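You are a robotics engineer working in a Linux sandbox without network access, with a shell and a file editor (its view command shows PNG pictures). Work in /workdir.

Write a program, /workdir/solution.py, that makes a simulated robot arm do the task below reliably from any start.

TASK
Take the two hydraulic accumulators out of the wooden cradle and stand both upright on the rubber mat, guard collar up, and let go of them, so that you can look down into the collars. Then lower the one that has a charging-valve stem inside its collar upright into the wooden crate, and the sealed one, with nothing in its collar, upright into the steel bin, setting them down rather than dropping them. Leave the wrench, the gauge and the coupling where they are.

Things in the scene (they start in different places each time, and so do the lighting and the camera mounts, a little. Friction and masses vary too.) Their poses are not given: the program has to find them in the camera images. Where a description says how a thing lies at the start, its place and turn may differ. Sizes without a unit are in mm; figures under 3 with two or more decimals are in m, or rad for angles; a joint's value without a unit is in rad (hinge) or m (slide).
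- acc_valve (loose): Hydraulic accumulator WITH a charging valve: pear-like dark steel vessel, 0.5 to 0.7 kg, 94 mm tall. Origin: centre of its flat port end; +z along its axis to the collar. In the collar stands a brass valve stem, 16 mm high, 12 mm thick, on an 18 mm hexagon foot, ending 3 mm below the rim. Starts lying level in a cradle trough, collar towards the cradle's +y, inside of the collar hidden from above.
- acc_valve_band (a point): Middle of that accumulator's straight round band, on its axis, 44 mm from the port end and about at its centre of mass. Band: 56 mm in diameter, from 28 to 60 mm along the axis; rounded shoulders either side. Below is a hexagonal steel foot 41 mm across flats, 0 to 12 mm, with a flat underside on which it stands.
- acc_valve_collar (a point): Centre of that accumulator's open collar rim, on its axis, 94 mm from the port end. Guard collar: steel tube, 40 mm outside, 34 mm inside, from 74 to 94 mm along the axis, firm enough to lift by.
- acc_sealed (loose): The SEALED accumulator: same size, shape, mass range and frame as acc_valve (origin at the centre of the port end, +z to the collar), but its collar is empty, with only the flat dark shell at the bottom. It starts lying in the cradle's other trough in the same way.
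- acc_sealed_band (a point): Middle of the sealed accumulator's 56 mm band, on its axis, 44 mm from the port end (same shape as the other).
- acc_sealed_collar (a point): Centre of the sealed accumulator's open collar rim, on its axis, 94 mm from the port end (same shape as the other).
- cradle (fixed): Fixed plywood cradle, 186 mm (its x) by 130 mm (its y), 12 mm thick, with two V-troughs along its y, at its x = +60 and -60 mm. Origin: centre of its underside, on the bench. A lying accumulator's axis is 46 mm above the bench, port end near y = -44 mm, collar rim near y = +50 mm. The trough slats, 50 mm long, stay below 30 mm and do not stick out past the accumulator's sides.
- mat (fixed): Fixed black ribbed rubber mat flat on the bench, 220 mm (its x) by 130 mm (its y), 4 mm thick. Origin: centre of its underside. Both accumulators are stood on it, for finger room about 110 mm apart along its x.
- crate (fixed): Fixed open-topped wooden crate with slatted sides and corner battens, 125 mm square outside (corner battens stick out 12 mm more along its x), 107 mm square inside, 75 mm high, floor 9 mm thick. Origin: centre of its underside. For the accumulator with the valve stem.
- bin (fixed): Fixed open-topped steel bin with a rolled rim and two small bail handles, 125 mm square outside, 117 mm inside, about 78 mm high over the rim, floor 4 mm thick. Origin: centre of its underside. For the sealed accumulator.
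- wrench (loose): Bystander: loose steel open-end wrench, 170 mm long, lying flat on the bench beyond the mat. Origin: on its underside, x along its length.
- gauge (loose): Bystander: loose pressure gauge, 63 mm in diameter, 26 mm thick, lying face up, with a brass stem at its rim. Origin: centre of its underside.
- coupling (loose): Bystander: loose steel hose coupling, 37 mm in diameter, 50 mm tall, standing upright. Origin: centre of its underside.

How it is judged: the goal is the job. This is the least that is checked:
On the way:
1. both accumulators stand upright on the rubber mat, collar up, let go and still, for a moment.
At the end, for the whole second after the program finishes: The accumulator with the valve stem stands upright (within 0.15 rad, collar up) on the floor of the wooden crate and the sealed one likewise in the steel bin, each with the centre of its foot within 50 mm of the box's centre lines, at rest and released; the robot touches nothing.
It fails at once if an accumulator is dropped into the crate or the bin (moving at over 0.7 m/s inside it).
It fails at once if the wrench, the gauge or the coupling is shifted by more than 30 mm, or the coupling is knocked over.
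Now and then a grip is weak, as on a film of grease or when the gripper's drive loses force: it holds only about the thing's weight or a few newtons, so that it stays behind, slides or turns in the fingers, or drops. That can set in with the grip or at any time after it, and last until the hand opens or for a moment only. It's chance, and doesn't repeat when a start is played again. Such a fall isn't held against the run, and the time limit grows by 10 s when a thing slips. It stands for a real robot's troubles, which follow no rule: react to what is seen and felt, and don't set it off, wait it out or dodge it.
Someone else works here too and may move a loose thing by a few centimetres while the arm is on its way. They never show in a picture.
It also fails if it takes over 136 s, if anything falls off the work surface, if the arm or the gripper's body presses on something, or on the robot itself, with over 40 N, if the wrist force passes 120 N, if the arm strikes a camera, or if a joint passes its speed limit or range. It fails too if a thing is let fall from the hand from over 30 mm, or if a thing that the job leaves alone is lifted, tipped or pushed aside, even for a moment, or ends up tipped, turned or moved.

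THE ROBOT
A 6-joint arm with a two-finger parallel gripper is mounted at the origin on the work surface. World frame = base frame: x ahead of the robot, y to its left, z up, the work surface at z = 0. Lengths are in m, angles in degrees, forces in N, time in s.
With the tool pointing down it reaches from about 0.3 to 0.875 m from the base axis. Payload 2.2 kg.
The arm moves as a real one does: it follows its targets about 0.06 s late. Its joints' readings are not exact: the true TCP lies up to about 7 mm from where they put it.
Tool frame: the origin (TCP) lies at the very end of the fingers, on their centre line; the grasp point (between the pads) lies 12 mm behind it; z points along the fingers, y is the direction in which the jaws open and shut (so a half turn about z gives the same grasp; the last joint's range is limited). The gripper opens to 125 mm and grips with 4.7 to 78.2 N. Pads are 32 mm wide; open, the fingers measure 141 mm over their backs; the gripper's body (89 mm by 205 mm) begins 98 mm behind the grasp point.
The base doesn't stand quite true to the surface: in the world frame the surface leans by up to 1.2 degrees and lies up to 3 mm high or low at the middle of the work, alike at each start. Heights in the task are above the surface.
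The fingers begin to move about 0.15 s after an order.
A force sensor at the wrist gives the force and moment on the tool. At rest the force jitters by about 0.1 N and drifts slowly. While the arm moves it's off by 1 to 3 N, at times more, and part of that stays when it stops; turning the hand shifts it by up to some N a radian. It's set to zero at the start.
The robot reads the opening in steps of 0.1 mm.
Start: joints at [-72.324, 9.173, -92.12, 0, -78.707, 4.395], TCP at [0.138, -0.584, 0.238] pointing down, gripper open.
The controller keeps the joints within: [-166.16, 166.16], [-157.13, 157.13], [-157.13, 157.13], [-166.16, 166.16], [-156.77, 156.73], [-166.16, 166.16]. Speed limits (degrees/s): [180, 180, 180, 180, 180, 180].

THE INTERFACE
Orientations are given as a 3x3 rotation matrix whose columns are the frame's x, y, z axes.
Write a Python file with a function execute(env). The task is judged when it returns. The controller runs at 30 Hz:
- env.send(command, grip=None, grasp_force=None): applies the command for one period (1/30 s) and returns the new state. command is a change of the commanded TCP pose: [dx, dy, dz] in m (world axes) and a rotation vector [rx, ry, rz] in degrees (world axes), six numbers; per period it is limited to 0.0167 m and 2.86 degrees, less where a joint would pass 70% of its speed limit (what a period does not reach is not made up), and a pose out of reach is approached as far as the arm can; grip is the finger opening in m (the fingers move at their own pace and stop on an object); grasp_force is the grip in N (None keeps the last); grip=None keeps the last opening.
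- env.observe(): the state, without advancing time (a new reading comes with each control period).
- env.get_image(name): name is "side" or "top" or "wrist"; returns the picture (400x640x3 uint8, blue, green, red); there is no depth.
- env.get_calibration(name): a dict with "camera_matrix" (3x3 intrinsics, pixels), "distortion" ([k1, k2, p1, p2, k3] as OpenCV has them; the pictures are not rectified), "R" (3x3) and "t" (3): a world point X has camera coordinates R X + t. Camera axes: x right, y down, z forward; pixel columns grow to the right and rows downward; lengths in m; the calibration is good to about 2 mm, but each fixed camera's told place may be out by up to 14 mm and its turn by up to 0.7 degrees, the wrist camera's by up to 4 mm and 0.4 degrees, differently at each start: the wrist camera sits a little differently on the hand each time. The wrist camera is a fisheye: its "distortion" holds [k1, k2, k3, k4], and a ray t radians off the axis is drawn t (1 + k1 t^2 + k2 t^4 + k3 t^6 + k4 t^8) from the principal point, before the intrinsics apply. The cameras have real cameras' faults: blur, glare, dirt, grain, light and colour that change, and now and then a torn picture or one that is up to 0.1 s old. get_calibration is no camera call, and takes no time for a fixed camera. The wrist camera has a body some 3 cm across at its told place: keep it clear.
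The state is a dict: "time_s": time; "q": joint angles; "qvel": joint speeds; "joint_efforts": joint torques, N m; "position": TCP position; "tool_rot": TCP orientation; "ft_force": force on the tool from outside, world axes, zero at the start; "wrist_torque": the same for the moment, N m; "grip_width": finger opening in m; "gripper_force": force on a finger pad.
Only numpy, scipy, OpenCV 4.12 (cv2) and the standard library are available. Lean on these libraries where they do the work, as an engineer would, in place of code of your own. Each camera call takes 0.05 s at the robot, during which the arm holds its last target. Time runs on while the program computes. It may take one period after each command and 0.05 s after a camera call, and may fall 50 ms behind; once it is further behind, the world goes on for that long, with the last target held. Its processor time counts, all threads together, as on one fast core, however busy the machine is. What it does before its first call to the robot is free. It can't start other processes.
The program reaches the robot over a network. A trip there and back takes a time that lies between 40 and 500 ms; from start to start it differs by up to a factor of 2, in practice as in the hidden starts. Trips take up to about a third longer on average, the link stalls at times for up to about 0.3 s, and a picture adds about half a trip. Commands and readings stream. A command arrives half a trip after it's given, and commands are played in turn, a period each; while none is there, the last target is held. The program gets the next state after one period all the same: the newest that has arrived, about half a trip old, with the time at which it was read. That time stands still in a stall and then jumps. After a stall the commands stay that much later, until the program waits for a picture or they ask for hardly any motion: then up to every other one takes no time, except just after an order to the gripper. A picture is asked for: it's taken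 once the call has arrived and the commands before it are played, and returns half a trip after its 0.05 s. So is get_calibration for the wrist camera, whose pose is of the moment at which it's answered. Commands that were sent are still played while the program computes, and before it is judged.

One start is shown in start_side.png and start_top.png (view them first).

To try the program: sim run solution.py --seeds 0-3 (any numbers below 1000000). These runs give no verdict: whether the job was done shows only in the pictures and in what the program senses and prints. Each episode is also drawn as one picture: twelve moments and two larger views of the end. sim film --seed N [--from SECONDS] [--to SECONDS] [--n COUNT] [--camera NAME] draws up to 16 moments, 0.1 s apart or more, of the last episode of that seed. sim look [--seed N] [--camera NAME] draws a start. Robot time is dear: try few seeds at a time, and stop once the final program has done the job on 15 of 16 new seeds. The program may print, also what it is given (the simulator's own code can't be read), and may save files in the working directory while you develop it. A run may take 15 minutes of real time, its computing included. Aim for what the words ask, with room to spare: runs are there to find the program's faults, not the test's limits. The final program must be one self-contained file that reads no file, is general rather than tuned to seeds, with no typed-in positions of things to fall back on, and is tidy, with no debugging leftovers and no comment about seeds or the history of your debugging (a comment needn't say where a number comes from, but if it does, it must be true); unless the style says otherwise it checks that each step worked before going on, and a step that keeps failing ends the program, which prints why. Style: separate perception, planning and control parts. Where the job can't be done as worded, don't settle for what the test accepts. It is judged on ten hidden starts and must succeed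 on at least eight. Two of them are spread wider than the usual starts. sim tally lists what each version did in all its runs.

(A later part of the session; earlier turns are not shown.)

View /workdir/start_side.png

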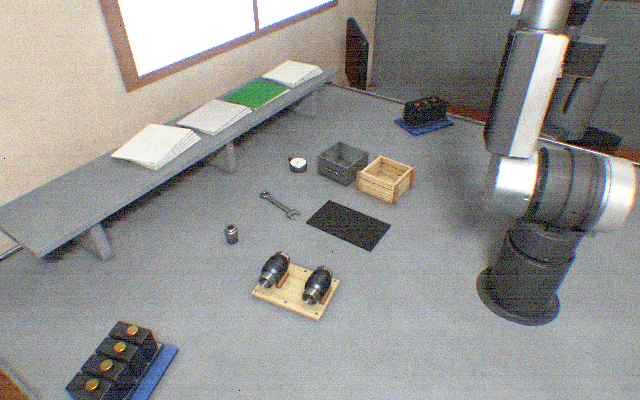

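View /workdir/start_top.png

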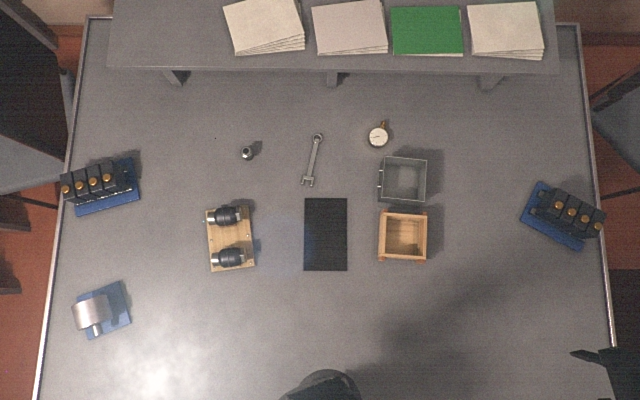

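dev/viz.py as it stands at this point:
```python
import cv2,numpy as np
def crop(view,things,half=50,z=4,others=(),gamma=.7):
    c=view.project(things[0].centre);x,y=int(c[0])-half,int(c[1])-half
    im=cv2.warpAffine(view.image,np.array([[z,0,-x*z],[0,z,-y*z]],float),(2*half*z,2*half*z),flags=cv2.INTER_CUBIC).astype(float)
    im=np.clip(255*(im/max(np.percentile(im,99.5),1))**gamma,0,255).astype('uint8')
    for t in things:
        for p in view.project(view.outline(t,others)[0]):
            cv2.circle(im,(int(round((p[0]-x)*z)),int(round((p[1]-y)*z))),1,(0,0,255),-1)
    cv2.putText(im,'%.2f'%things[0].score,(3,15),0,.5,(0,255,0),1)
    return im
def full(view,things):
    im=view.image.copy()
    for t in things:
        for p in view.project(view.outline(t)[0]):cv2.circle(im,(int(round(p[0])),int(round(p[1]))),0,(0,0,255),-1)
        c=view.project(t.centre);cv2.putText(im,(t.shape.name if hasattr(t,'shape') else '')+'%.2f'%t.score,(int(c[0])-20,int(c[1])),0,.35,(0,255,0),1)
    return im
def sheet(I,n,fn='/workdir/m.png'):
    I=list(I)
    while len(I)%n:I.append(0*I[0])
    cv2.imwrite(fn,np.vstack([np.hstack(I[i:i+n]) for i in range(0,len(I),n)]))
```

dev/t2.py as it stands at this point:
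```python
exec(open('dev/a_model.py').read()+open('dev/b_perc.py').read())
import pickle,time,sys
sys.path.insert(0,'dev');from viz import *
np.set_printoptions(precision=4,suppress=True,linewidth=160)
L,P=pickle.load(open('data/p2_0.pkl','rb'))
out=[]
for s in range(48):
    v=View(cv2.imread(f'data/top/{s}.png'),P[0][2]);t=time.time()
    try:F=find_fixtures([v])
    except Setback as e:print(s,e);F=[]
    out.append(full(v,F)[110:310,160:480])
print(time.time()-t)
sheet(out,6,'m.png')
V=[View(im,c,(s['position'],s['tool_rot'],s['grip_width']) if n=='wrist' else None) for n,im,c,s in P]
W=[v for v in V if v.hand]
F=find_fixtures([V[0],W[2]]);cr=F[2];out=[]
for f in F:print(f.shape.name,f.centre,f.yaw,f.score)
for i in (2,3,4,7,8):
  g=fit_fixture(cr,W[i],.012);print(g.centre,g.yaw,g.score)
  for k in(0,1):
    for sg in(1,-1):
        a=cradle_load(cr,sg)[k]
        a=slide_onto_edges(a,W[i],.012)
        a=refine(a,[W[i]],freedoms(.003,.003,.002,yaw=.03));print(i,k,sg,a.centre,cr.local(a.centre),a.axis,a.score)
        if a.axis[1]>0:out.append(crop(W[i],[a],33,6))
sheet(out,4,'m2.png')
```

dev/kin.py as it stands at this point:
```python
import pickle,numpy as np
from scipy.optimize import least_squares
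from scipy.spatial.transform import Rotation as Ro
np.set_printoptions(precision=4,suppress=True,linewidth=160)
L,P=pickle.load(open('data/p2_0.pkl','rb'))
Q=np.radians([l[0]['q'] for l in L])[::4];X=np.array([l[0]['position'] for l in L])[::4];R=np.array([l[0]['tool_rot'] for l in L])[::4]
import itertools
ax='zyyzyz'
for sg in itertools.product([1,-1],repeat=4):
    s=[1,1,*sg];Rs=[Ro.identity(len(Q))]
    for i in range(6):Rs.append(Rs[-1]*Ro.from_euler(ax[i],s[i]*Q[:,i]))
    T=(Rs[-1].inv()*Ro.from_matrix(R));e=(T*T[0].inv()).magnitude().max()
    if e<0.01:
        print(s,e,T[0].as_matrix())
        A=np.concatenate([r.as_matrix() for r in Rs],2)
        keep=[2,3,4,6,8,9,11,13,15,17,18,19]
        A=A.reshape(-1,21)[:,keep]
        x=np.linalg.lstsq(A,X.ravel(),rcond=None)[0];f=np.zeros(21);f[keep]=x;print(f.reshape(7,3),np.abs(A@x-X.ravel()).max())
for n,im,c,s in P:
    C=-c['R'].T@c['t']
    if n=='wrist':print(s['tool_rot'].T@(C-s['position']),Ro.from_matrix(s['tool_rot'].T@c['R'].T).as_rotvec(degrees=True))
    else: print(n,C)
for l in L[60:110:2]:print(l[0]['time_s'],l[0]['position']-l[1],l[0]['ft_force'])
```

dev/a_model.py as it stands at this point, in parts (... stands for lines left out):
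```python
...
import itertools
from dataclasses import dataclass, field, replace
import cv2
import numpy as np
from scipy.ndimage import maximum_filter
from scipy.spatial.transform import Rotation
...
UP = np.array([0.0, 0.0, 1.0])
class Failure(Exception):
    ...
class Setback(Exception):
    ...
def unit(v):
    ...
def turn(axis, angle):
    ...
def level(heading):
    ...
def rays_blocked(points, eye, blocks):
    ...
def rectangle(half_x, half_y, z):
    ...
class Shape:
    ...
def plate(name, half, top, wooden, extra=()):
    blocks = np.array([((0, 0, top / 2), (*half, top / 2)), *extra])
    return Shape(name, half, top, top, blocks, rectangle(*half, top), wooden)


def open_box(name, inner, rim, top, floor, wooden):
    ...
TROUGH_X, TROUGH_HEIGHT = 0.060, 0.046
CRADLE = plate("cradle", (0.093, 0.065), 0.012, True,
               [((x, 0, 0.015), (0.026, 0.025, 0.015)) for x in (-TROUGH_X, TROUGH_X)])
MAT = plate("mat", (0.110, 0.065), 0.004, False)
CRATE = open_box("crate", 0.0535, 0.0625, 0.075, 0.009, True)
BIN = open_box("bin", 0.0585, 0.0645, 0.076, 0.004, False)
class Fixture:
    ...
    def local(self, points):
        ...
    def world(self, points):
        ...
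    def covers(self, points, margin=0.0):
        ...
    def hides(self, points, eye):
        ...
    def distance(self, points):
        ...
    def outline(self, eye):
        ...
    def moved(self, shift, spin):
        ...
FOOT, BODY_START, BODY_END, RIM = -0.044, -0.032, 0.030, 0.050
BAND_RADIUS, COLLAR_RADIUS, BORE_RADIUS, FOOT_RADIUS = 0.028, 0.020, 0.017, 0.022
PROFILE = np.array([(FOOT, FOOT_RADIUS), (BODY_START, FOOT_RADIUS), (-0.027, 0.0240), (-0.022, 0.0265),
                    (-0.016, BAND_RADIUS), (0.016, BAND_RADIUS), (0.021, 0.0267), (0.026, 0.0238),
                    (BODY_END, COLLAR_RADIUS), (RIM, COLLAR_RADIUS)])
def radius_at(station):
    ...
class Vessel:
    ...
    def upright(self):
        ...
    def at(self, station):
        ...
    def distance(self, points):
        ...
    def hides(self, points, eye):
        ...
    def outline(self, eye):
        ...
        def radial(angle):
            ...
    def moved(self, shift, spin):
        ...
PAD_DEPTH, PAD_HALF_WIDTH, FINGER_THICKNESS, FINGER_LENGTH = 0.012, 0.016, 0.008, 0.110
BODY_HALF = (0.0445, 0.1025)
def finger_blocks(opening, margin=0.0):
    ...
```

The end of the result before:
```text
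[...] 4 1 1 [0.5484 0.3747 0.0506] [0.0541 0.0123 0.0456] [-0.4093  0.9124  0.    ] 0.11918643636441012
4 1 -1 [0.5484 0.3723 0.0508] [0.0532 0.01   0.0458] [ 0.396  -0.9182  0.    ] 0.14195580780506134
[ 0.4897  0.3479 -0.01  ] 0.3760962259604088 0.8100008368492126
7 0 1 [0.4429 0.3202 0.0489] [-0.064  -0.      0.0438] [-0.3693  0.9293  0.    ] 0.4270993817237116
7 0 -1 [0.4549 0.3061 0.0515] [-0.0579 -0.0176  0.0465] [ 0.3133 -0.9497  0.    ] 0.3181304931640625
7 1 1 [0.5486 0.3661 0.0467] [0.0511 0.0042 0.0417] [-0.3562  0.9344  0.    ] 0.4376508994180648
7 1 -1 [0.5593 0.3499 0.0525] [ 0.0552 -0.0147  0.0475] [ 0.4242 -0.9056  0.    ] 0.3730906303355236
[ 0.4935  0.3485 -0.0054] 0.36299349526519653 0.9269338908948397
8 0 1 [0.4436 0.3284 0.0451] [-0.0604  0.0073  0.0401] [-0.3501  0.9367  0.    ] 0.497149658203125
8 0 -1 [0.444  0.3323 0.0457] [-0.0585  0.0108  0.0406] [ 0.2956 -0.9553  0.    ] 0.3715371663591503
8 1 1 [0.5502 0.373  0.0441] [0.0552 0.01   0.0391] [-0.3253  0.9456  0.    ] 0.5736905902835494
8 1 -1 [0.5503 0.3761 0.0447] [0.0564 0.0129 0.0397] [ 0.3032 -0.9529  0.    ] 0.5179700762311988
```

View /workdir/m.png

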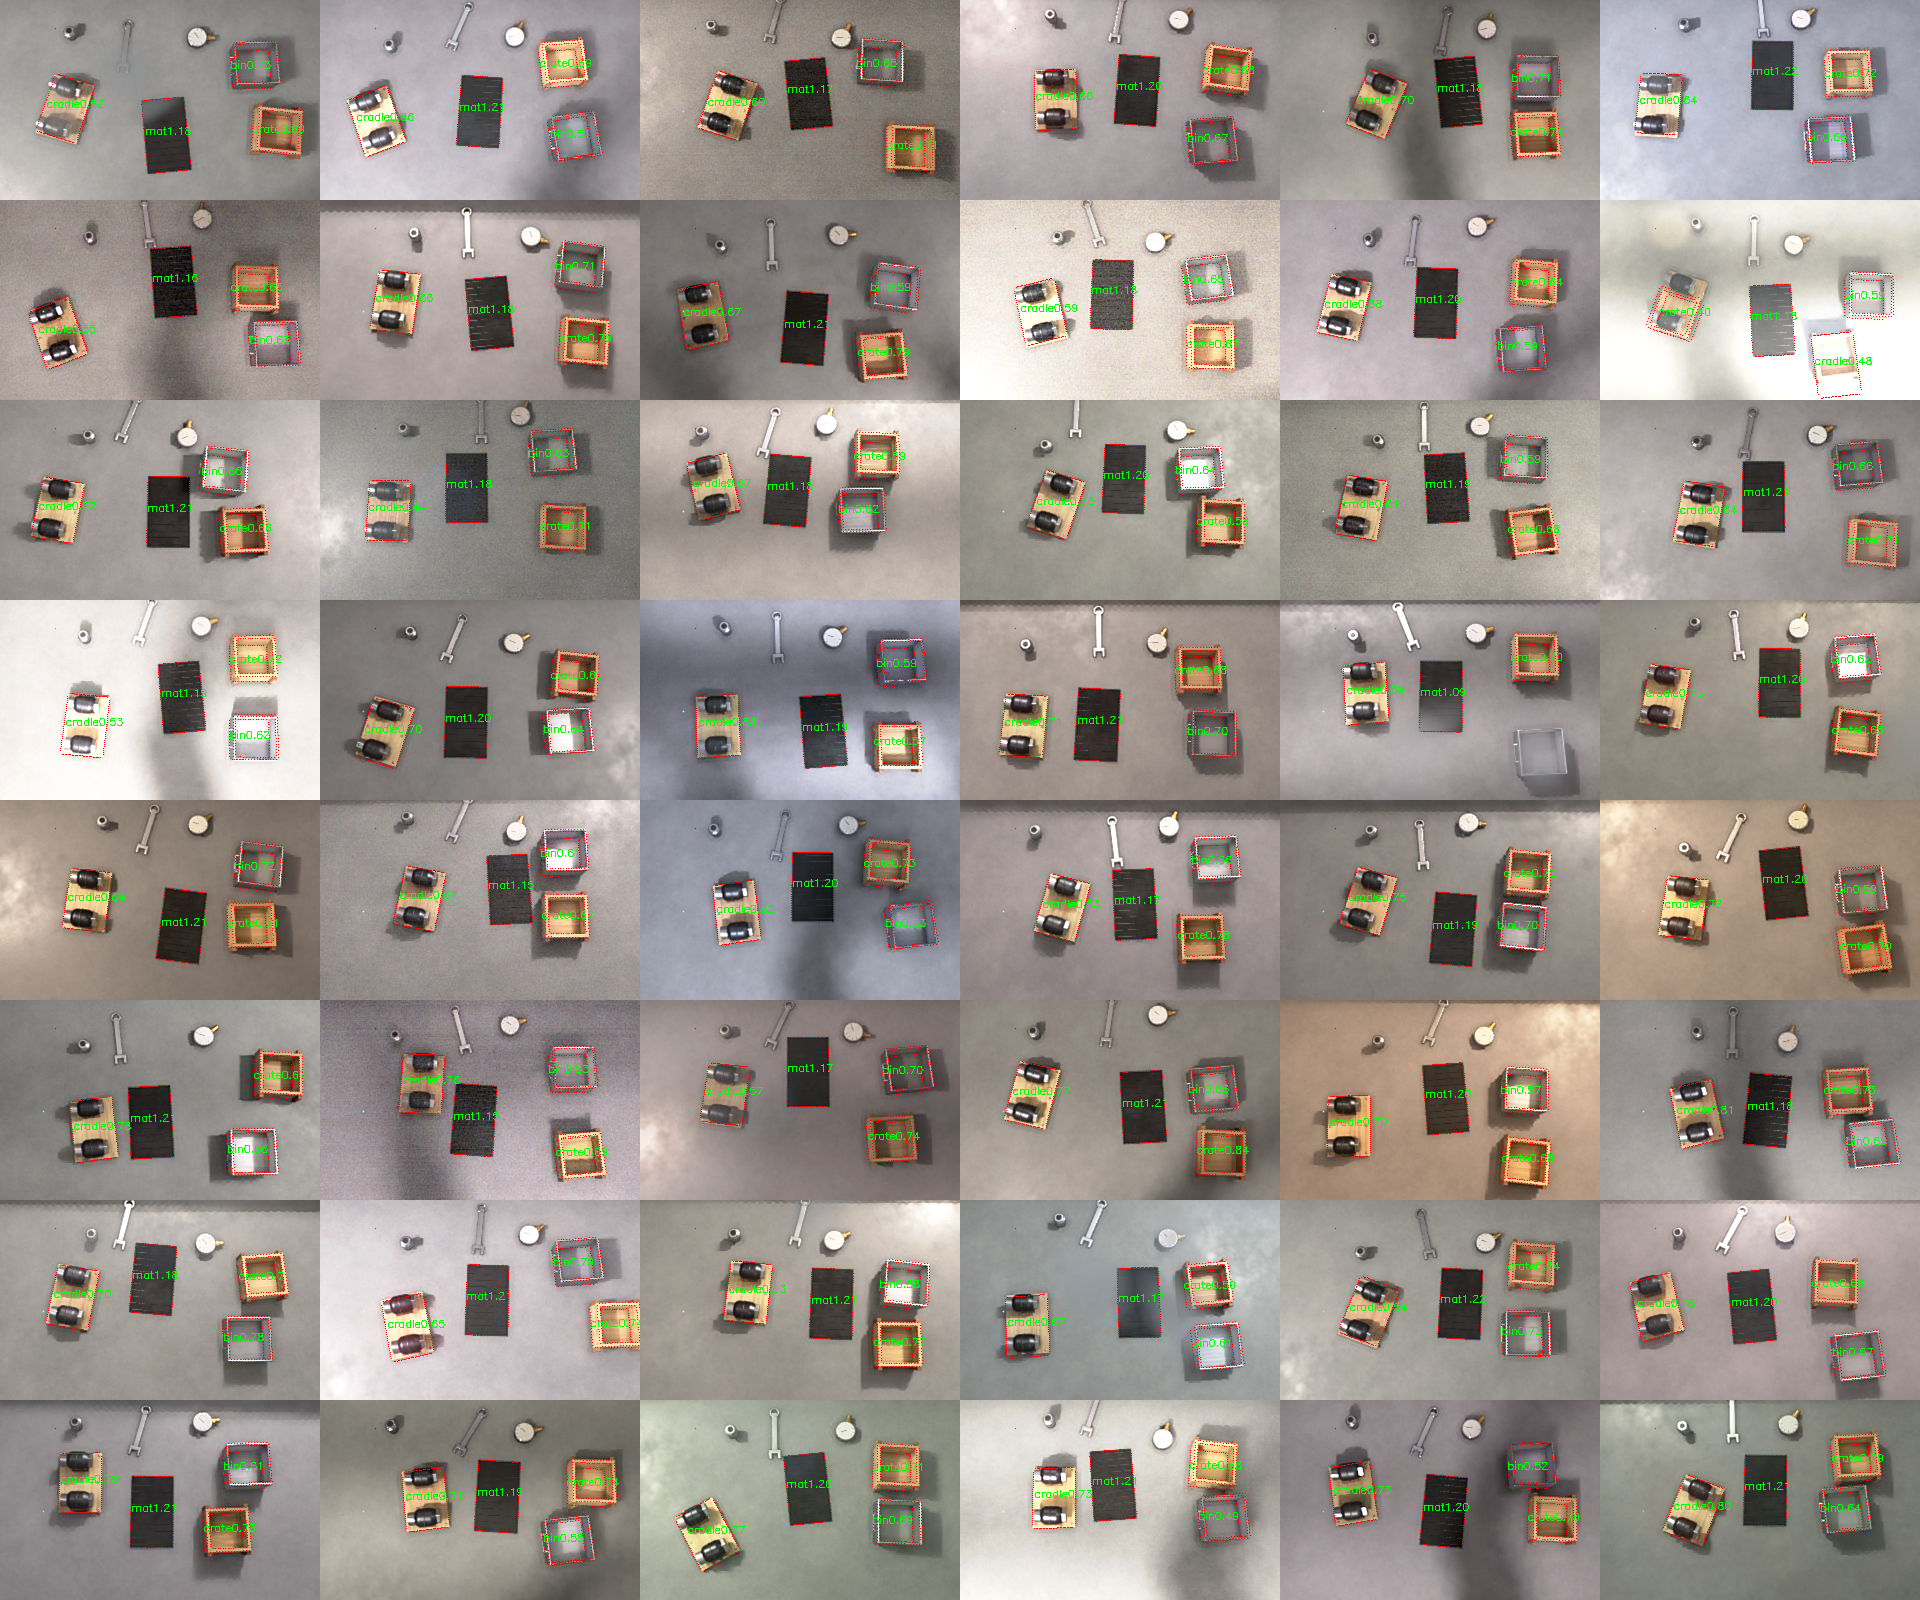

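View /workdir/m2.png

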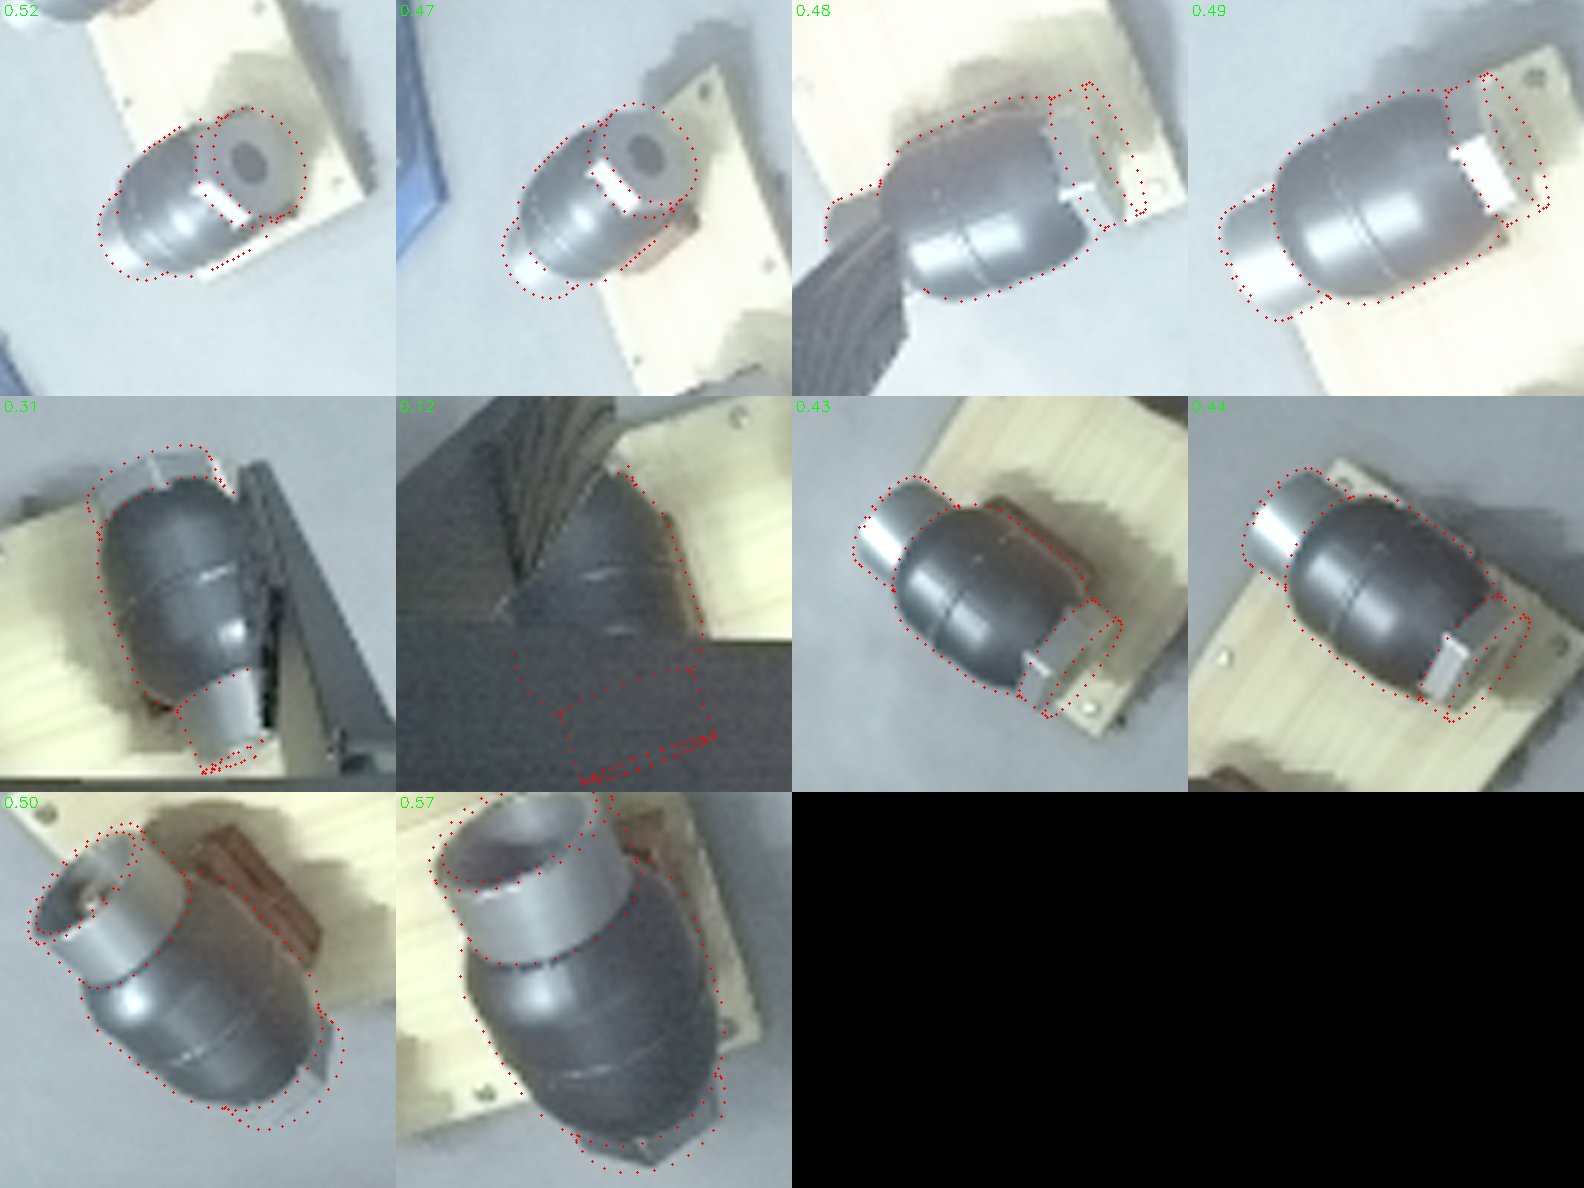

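```bash
cd /workdir; sed -i 's/return Shape(name, half, top, top, blocks, rectangle(\*half, top), wooden)/edges = rectangle(*half, top) + (rectangle(*half, 0) if top > 0.01 else [])\n    return Shape(name, half, top, top, blocks, edges, wooden)/' dev/a_model.py
cat > dev/t3.py <<'E'
exec(open('dev/a_model.py').read()+open('dev/b_perc.py').read())
import pickle,time,sys
sys.path.insert(0,'dev');from viz import *
np.set_printoptions(precision=4,suppress=True,linewidth=160)
L,P=pickle.load(open('data/p2_0.pkl','rb'))
V=[View(im,c,(s['position'],s['tool_rot'],s['grip_width']) if n=='wrist' else None) for n,im,c,s in P]
W=[v for v in V if v.hand]
F=find_fixtures([V[0],W[2]]);cr=F[2];out=[]
for f in F:print(f.shape.name,f.centre,f.yaw,f.score)
items=[]
for v in (W[2],W[3],W[7],W[8],V[1],V[0]):
  g=fit_fixture(cr,v,.024);print(g.centre,g.yaw,g.score)
  for a in cradle_load(g):items.append([v,a,g])
def total(keep=False):
    S=0
    for it in items:
        a=refine(it[1],[it[0]],freedoms(.001,.001,.0005),blurs=(FINE,),tries=24);S+=a.score
        if keep:it[1]=a
    return S/len(items)
for it in items:it[1]=refine(it[1],[it[0]],freedoms(.002,.002,.001))
for rep in range(3):
    total(True)
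    for k in ('foot',2,3,6,7,'bs','be'):
        best=None;P0=PROFILE.copy();f0,b0,e0=FOOT_RADIUS,BODY_START,BODY_END
        def st(d):
            global PROFILE,FOOT_RADIUS,BODY_START,BODY_END
            PROFILE=P0.copy()
            if k=='foot':FOOT_RADIUS=f0+d;PROFILE[:2,1]+=d
            elif k=='bs':BODY_START=b0+d;PROFILE[1,0]+=d
            elif k=='be':BODY_END=e0+d;PROFILE[8,0]+=d
            else:PROFILE[k,1]+=d
        r=[]
        for d in (-.0016,-.0008,0,.0008,.0016):st(d);r.append((total(),d))
        st(max(r)[1])
    print(max(r),PROFILE.T*1000)
for v,a,g in items:print(g.local(a.centre));out.append(crop(v,[a],33,6))
sheet(out,4,'m2.png')
E
python3 dev/t3.py
```

View /workdir/m2.png

```text
mat [ 0.5205  0.0339 -0.0059] 3.0709956942571415 1.1946640014648438
crate [ 0.6593 -0.2194 -0.0021] 0.07439013518702779 0.7796563569062985
cradle [0.5024 0.3432 0.0046] 0.36690213882323264 0.6516183965346393
bin [ 0.4354 -0.2438 -0.005 ] 0.12077874490617958 0.6777673093428523
[0.5034 0.3402 0.008 ] 0.36257921433073625 0.6653065400965074
[ 0.4925  0.3512 -0.0102] 0.38036808627087804 0.7825804948806763
[ 0.4892  0.3493 -0.012 ] 0.3724451362914154 0.8534350845049012
[ 0.4929  0.348  -0.0065] 0.36518617485595856 0.8005208680123994
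[ 0.4941  0.3496 -0.0016] 0.3543590276325706 0.7885599697337431
[ 0.491   0.3643 -0.001 ] 0.3543759513485168 0.855691176194411
(0.5642122544476339, -0.0008) [[-44.  -33.6 -27.  -22.  -16.   16.   21.   26.   29.2  50. ]
 [ 22.   22.   24.   26.5  28.   28.   25.9  23.8  20.   20. ]]
(0.5658110068133709, 0) [[-44.  -34.4 -27.  -22.  -16.   16.   21.   26.   29.2  50. ]
 [ 22.   22.   24.8  26.5  28.   28.   25.9  23.8  20.   20. ]]
(0.5671793250199436, 0) [[-44.  -34.4 -27.  -22.  -16.   16.   21.   26.   29.2  50. ]
 [ 21.2  21.2  24.8  26.5  28.   28.   25.9  23.8  20.   20. ]]
[-0.069  -0.0047  0.0422]
[0.0466 0.0012 0.0429]
[-0.0589 -0.0025  0.0445]
[ 0.0616 -0.0009  0.0458]
[-0.0599 -0.0028  0.0461]
[ 0.0615 -0.0003  0.0459]
[-0.0609 -0.0054  0.0441]
[ 0.0595 -0.0028  0.0421]
[-0.0598 -0.0021  0.0455]
[0.0593 0.0007 0.0451]
[-0.0604 -0.0036  0.0456]
[0.059  0.0001 0.0458]
```

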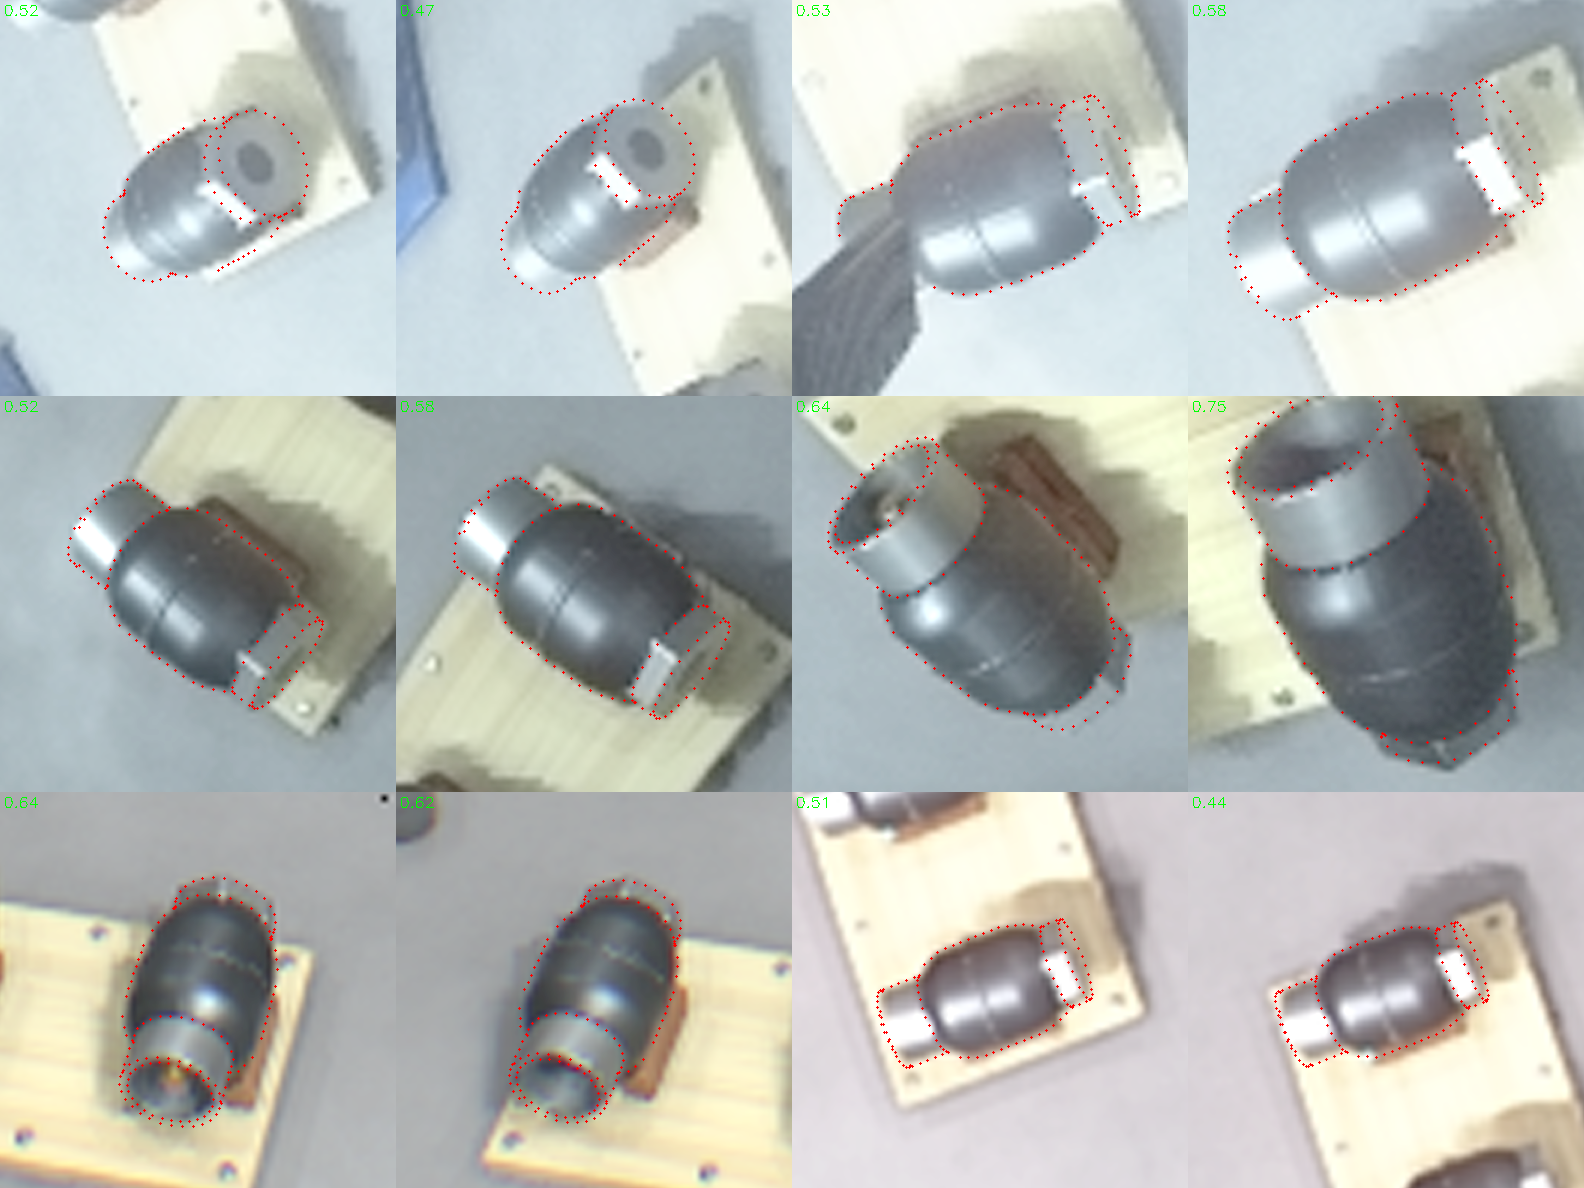

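```bash
cd /workdir; cat > dev/t4.py <<'E'
exec(open('dev/a_model.py').read()+open('dev/b_perc.py').read())
import pickle,time,sys
sys.path.insert(0,'dev');from viz import *
L,P=pickle.load(open('data/p2_0.pkl','rb'))
W=[View(im,c,(s['position'],s['tool_rot'],s['grip_width'])) for n,im,c,s in P if n=='wrist']
import copy
w=copy.copy(W[0]);w.image=cv2.imread('data/p1_wrist.png')
out=[]
for v in (W[0],w,W[3],W[7]):
    z=5;x,y=210,185
    im=cv2.warpAffine(v.image,np.array([[z,0,-x*z],[0,z,-y*z]],float),(190*z,90*z),flags=cv2.INTER_CUBIC).astype(float)
    im=(255*(im/255)**.55).astype('uint8')
    p,R,o=v.hand
    for s in(-1,1):
        for xx in(-.016,.016):
            for yy in(o/2,o/2+.008):
                for zz in np.arange(0,-.11,-.01):
                    q=v.project(p+R@[xx,s*yy,zz]);cv2.circle(im,(int((q[0]-x)*z),int((q[1]-y)*z)),2,(0,0,255) if xx>0 else(0,255,0),-1)
    out.append(im)
sheet(out,2)
E
python3 dev/t4.py
```

View /workdir/m.png

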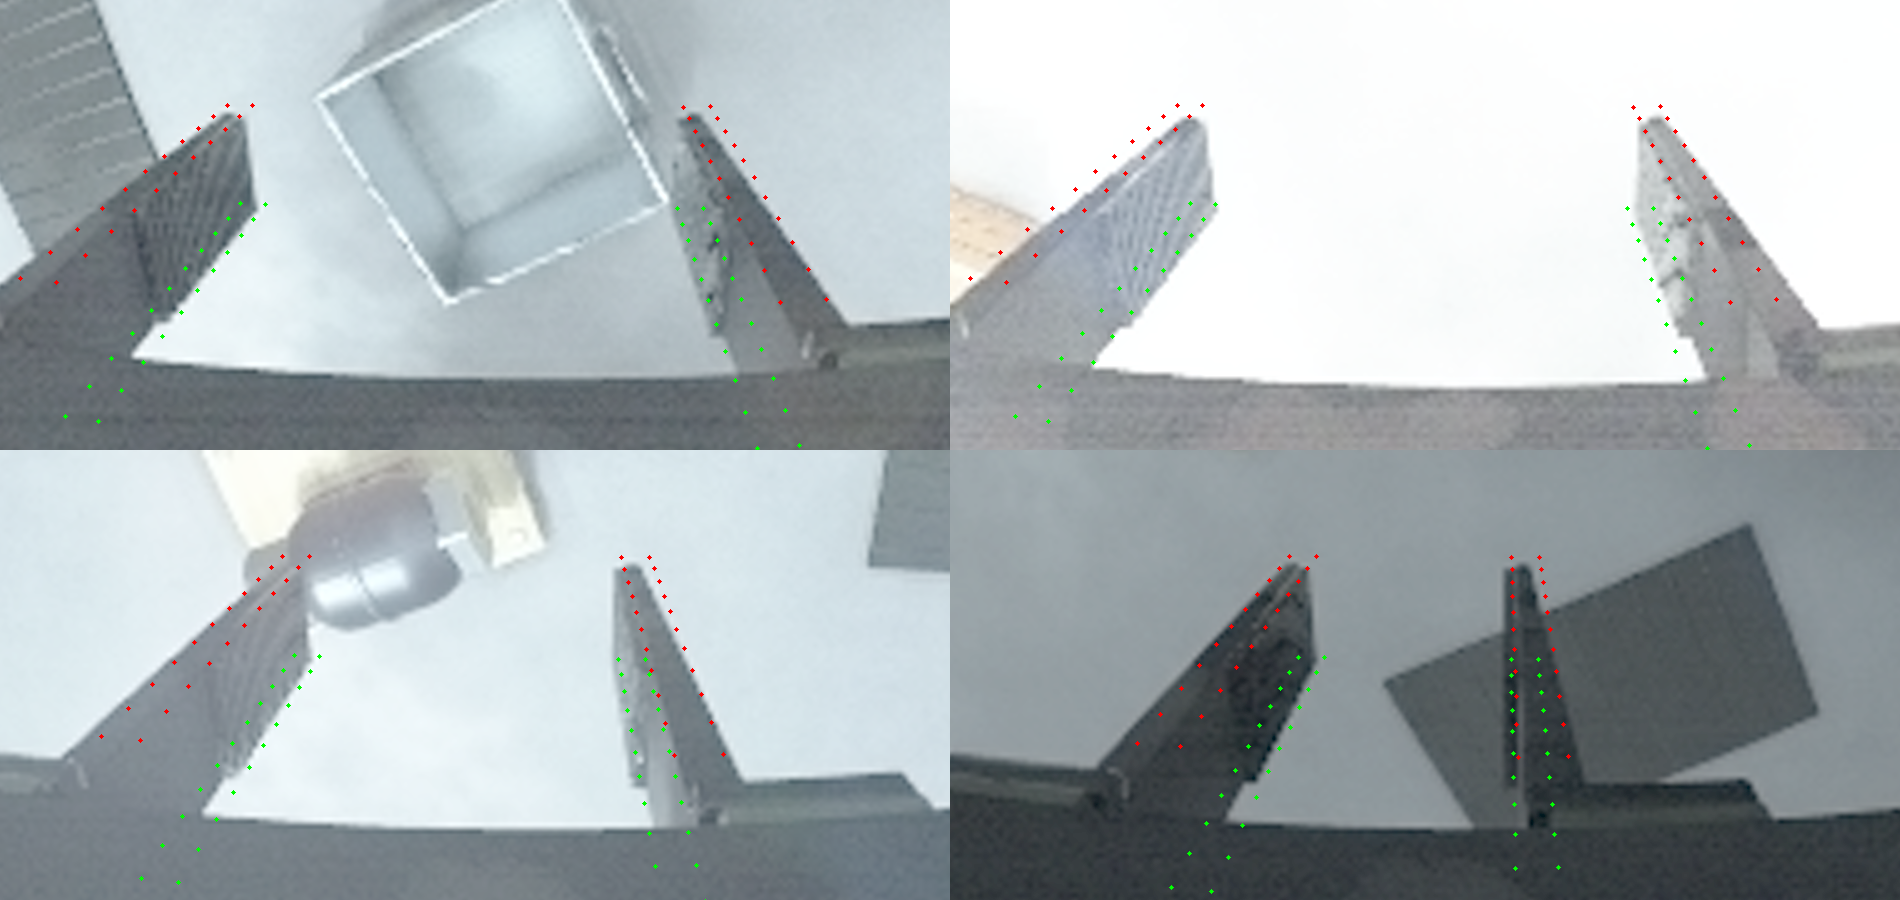

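```bash
cd /workdir; mkdir -p data/wr; for s in $(seq 0 23); do f=$(sim look --seed $s --camera wrist | awk '{print $2}'); mv $f data/wr/$s.png; done
cat > dev/t5.py <<'E'
exec(open('dev/a_model.py').read()+open('dev/b_perc.py').read())
import pickle,time,sys
sys.path.insert(0,'dev');from viz import *
np.set_printoptions(precision=2,suppress=True,linewidth=160)
L,P=pickle.load(open('data/p2_0.pkl','rb'))
n,im,c,s=P[2];print(c)
R,p=s['tool_rot'],s['position']
c=dict(c,R=c['R']@R,t=c['t']+c['R']@p)
V=[View(cv2.imread(f'data/wr/{i}.png'),c,(np.zeros(3),np.eye(3),.125)) for i in range(24)]
sheet([v.image[::2,::2] for v in V],6)
@dataclass
class Fi:
    centre:np.ndarray
    par:np.ndarray
    score:float=0
    def outline(self,eye):
        a,b,t0,t1,dy=self.par;E=[];h=.0625+dy
        for s in(-1,1):
            E+=[((a-.002,s*h,0),(-b+.002,s*h,0)),((-b,s*h,-.003),(-b,s*h,-.04)),((a,s*(h+t0),-.003),(a,s*(h+t1),-.06)),((a,s*h,0),(a,s*(h+t0),0))]
        E=np.array(E);d=E[:,1]-E[:,0];P=[];D=[]
        for e,dd in zip(E,d):
            k=int(np.linalg.norm(dd)/.0025)+1;P.append(e[0]+np.outer((np.arange(k)+.5)/k,dd));D.append(np.tile(unit(dd),(k,1)))
        return np.vstack(P)+self.centre,np.vstack(D)
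    def moved(self,sh,sp):return replace(self,centre=self.centre+sh)
View.behind_hand=lambda s,p:np.zeros(len(p),bool)
par=np.array([.015,.015,.006,.011,0]);C=np.zeros((24,3))
from scipy.optimize import minimize
for it in range(4):
    F=[refine(Fi(C[i],par),[v],freedoms(.002,.002,.002),blurs=(MEDIUM,FINE,FINE)) for i,v in enumerate(V)]
    C=np.array([f.centre for f in F]);print(C.mean(0)*1e3,C.std(0)*1e3,par*1e3,np.mean([f.score for f in F]))
    f=lambda x:-np.mean([v.match(v.outline(Fi(C[i],x/1e3)),C[i],np.zeros((1,6)),FINE)[0] for i,v in enumerate(V)])
    if it<3:par=minimize(f,par*1e3,method='Powell',options=dict(xtol=.05,maxiter=2)).x/1e3
print(np.c_[C*1e3,[f.score for f in F]])
sheet([crop(v,[f],70,3) for v,f in zip(V[:8],F)],4,'m2.png')
E
python3 dev/t5.py
```

View /workdir/m.png

View /workdir/m2.png

```text
{'camera_matrix': array([[152.5 ,   0.  , 320.5 ],
       [  0.  , 152.2 , 197.15],
       [  0.  ,   0.  ,   1.  ]]), 'distortion': array([ 0.1 , -0.02,  0.  ,  0.  ]), 'R': array([[-0.34, -0.94, -0.  ],
       [-0.91,  0.33,  0.26],
       [-0.25,  0.09, -0.97]]), 't': array([-0.11,  0.5 ,  0.55])}
[-0.04  0.42 -2.45] [1.55 1.46 1.47] [15. 15.  6. 11.  0.] 1.1295254964094896
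[-0.02  0.43 -2.39] [1.55 1.46 1.69] [14.99 14.93  7.03  9.94  0.04] 1.1555659159635887
[-0.01  0.43 -2.38] [1.54 1.46 1.73] [14.99 14.93  7.03  9.9   0.04] 1.1556781377547827
[ 0.01  0.43 -2.38] [1.55 1.46 1.74] [14.98 14.96  7.02  9.91  0.04] 1.1557001609068651
[[-1.67  1.68 -3.49  1.11]
 [-1.19 -2.12 -2.43  1.17]
 [-2.15  1.2  -0.02  1.16]
 [ 0.75  0.64 -3.49  1.16]
 [ 1.    0.88  1.53  1.16]
 [ 3.44  1.34  0.26  1.17]
 [ 0.17  1.77 -4.74  1.17]
 [ 0.16 -0.14 -2.76  1.15]
 [-0.27 -0.89 -1.74  1.16]
 [ 0.86  2.34 -1.5   1.13]
 [-1.83 -2.01 -0.67  1.17]
 [-2.59  2.02 -0.71  1.18]
 [ 1.94  0.09 -4.59  1.17]
 [ 0.62  2.69 -3.22  1.15]
 [-1.01  1.37 -2.61  1.17]
 [ 1.07 -3.16 -4.27  1.09]
 [-1.56 -0.06 -3.54  1.17]
 [ 2.94 -0.21 -3.74  1.17]
 [-1.58  0.96 -3.94  1.18]
 [ 0.17 -1.68 -1.38  1.13]
 [ 0.54  0.59 -3.28  1.16]
 [ 1.71  0.85 -2.49  1.16]
 [-0.95  1.23  0.41  1.13]
 [-0.43  1.04 -4.62  1.17]]
```

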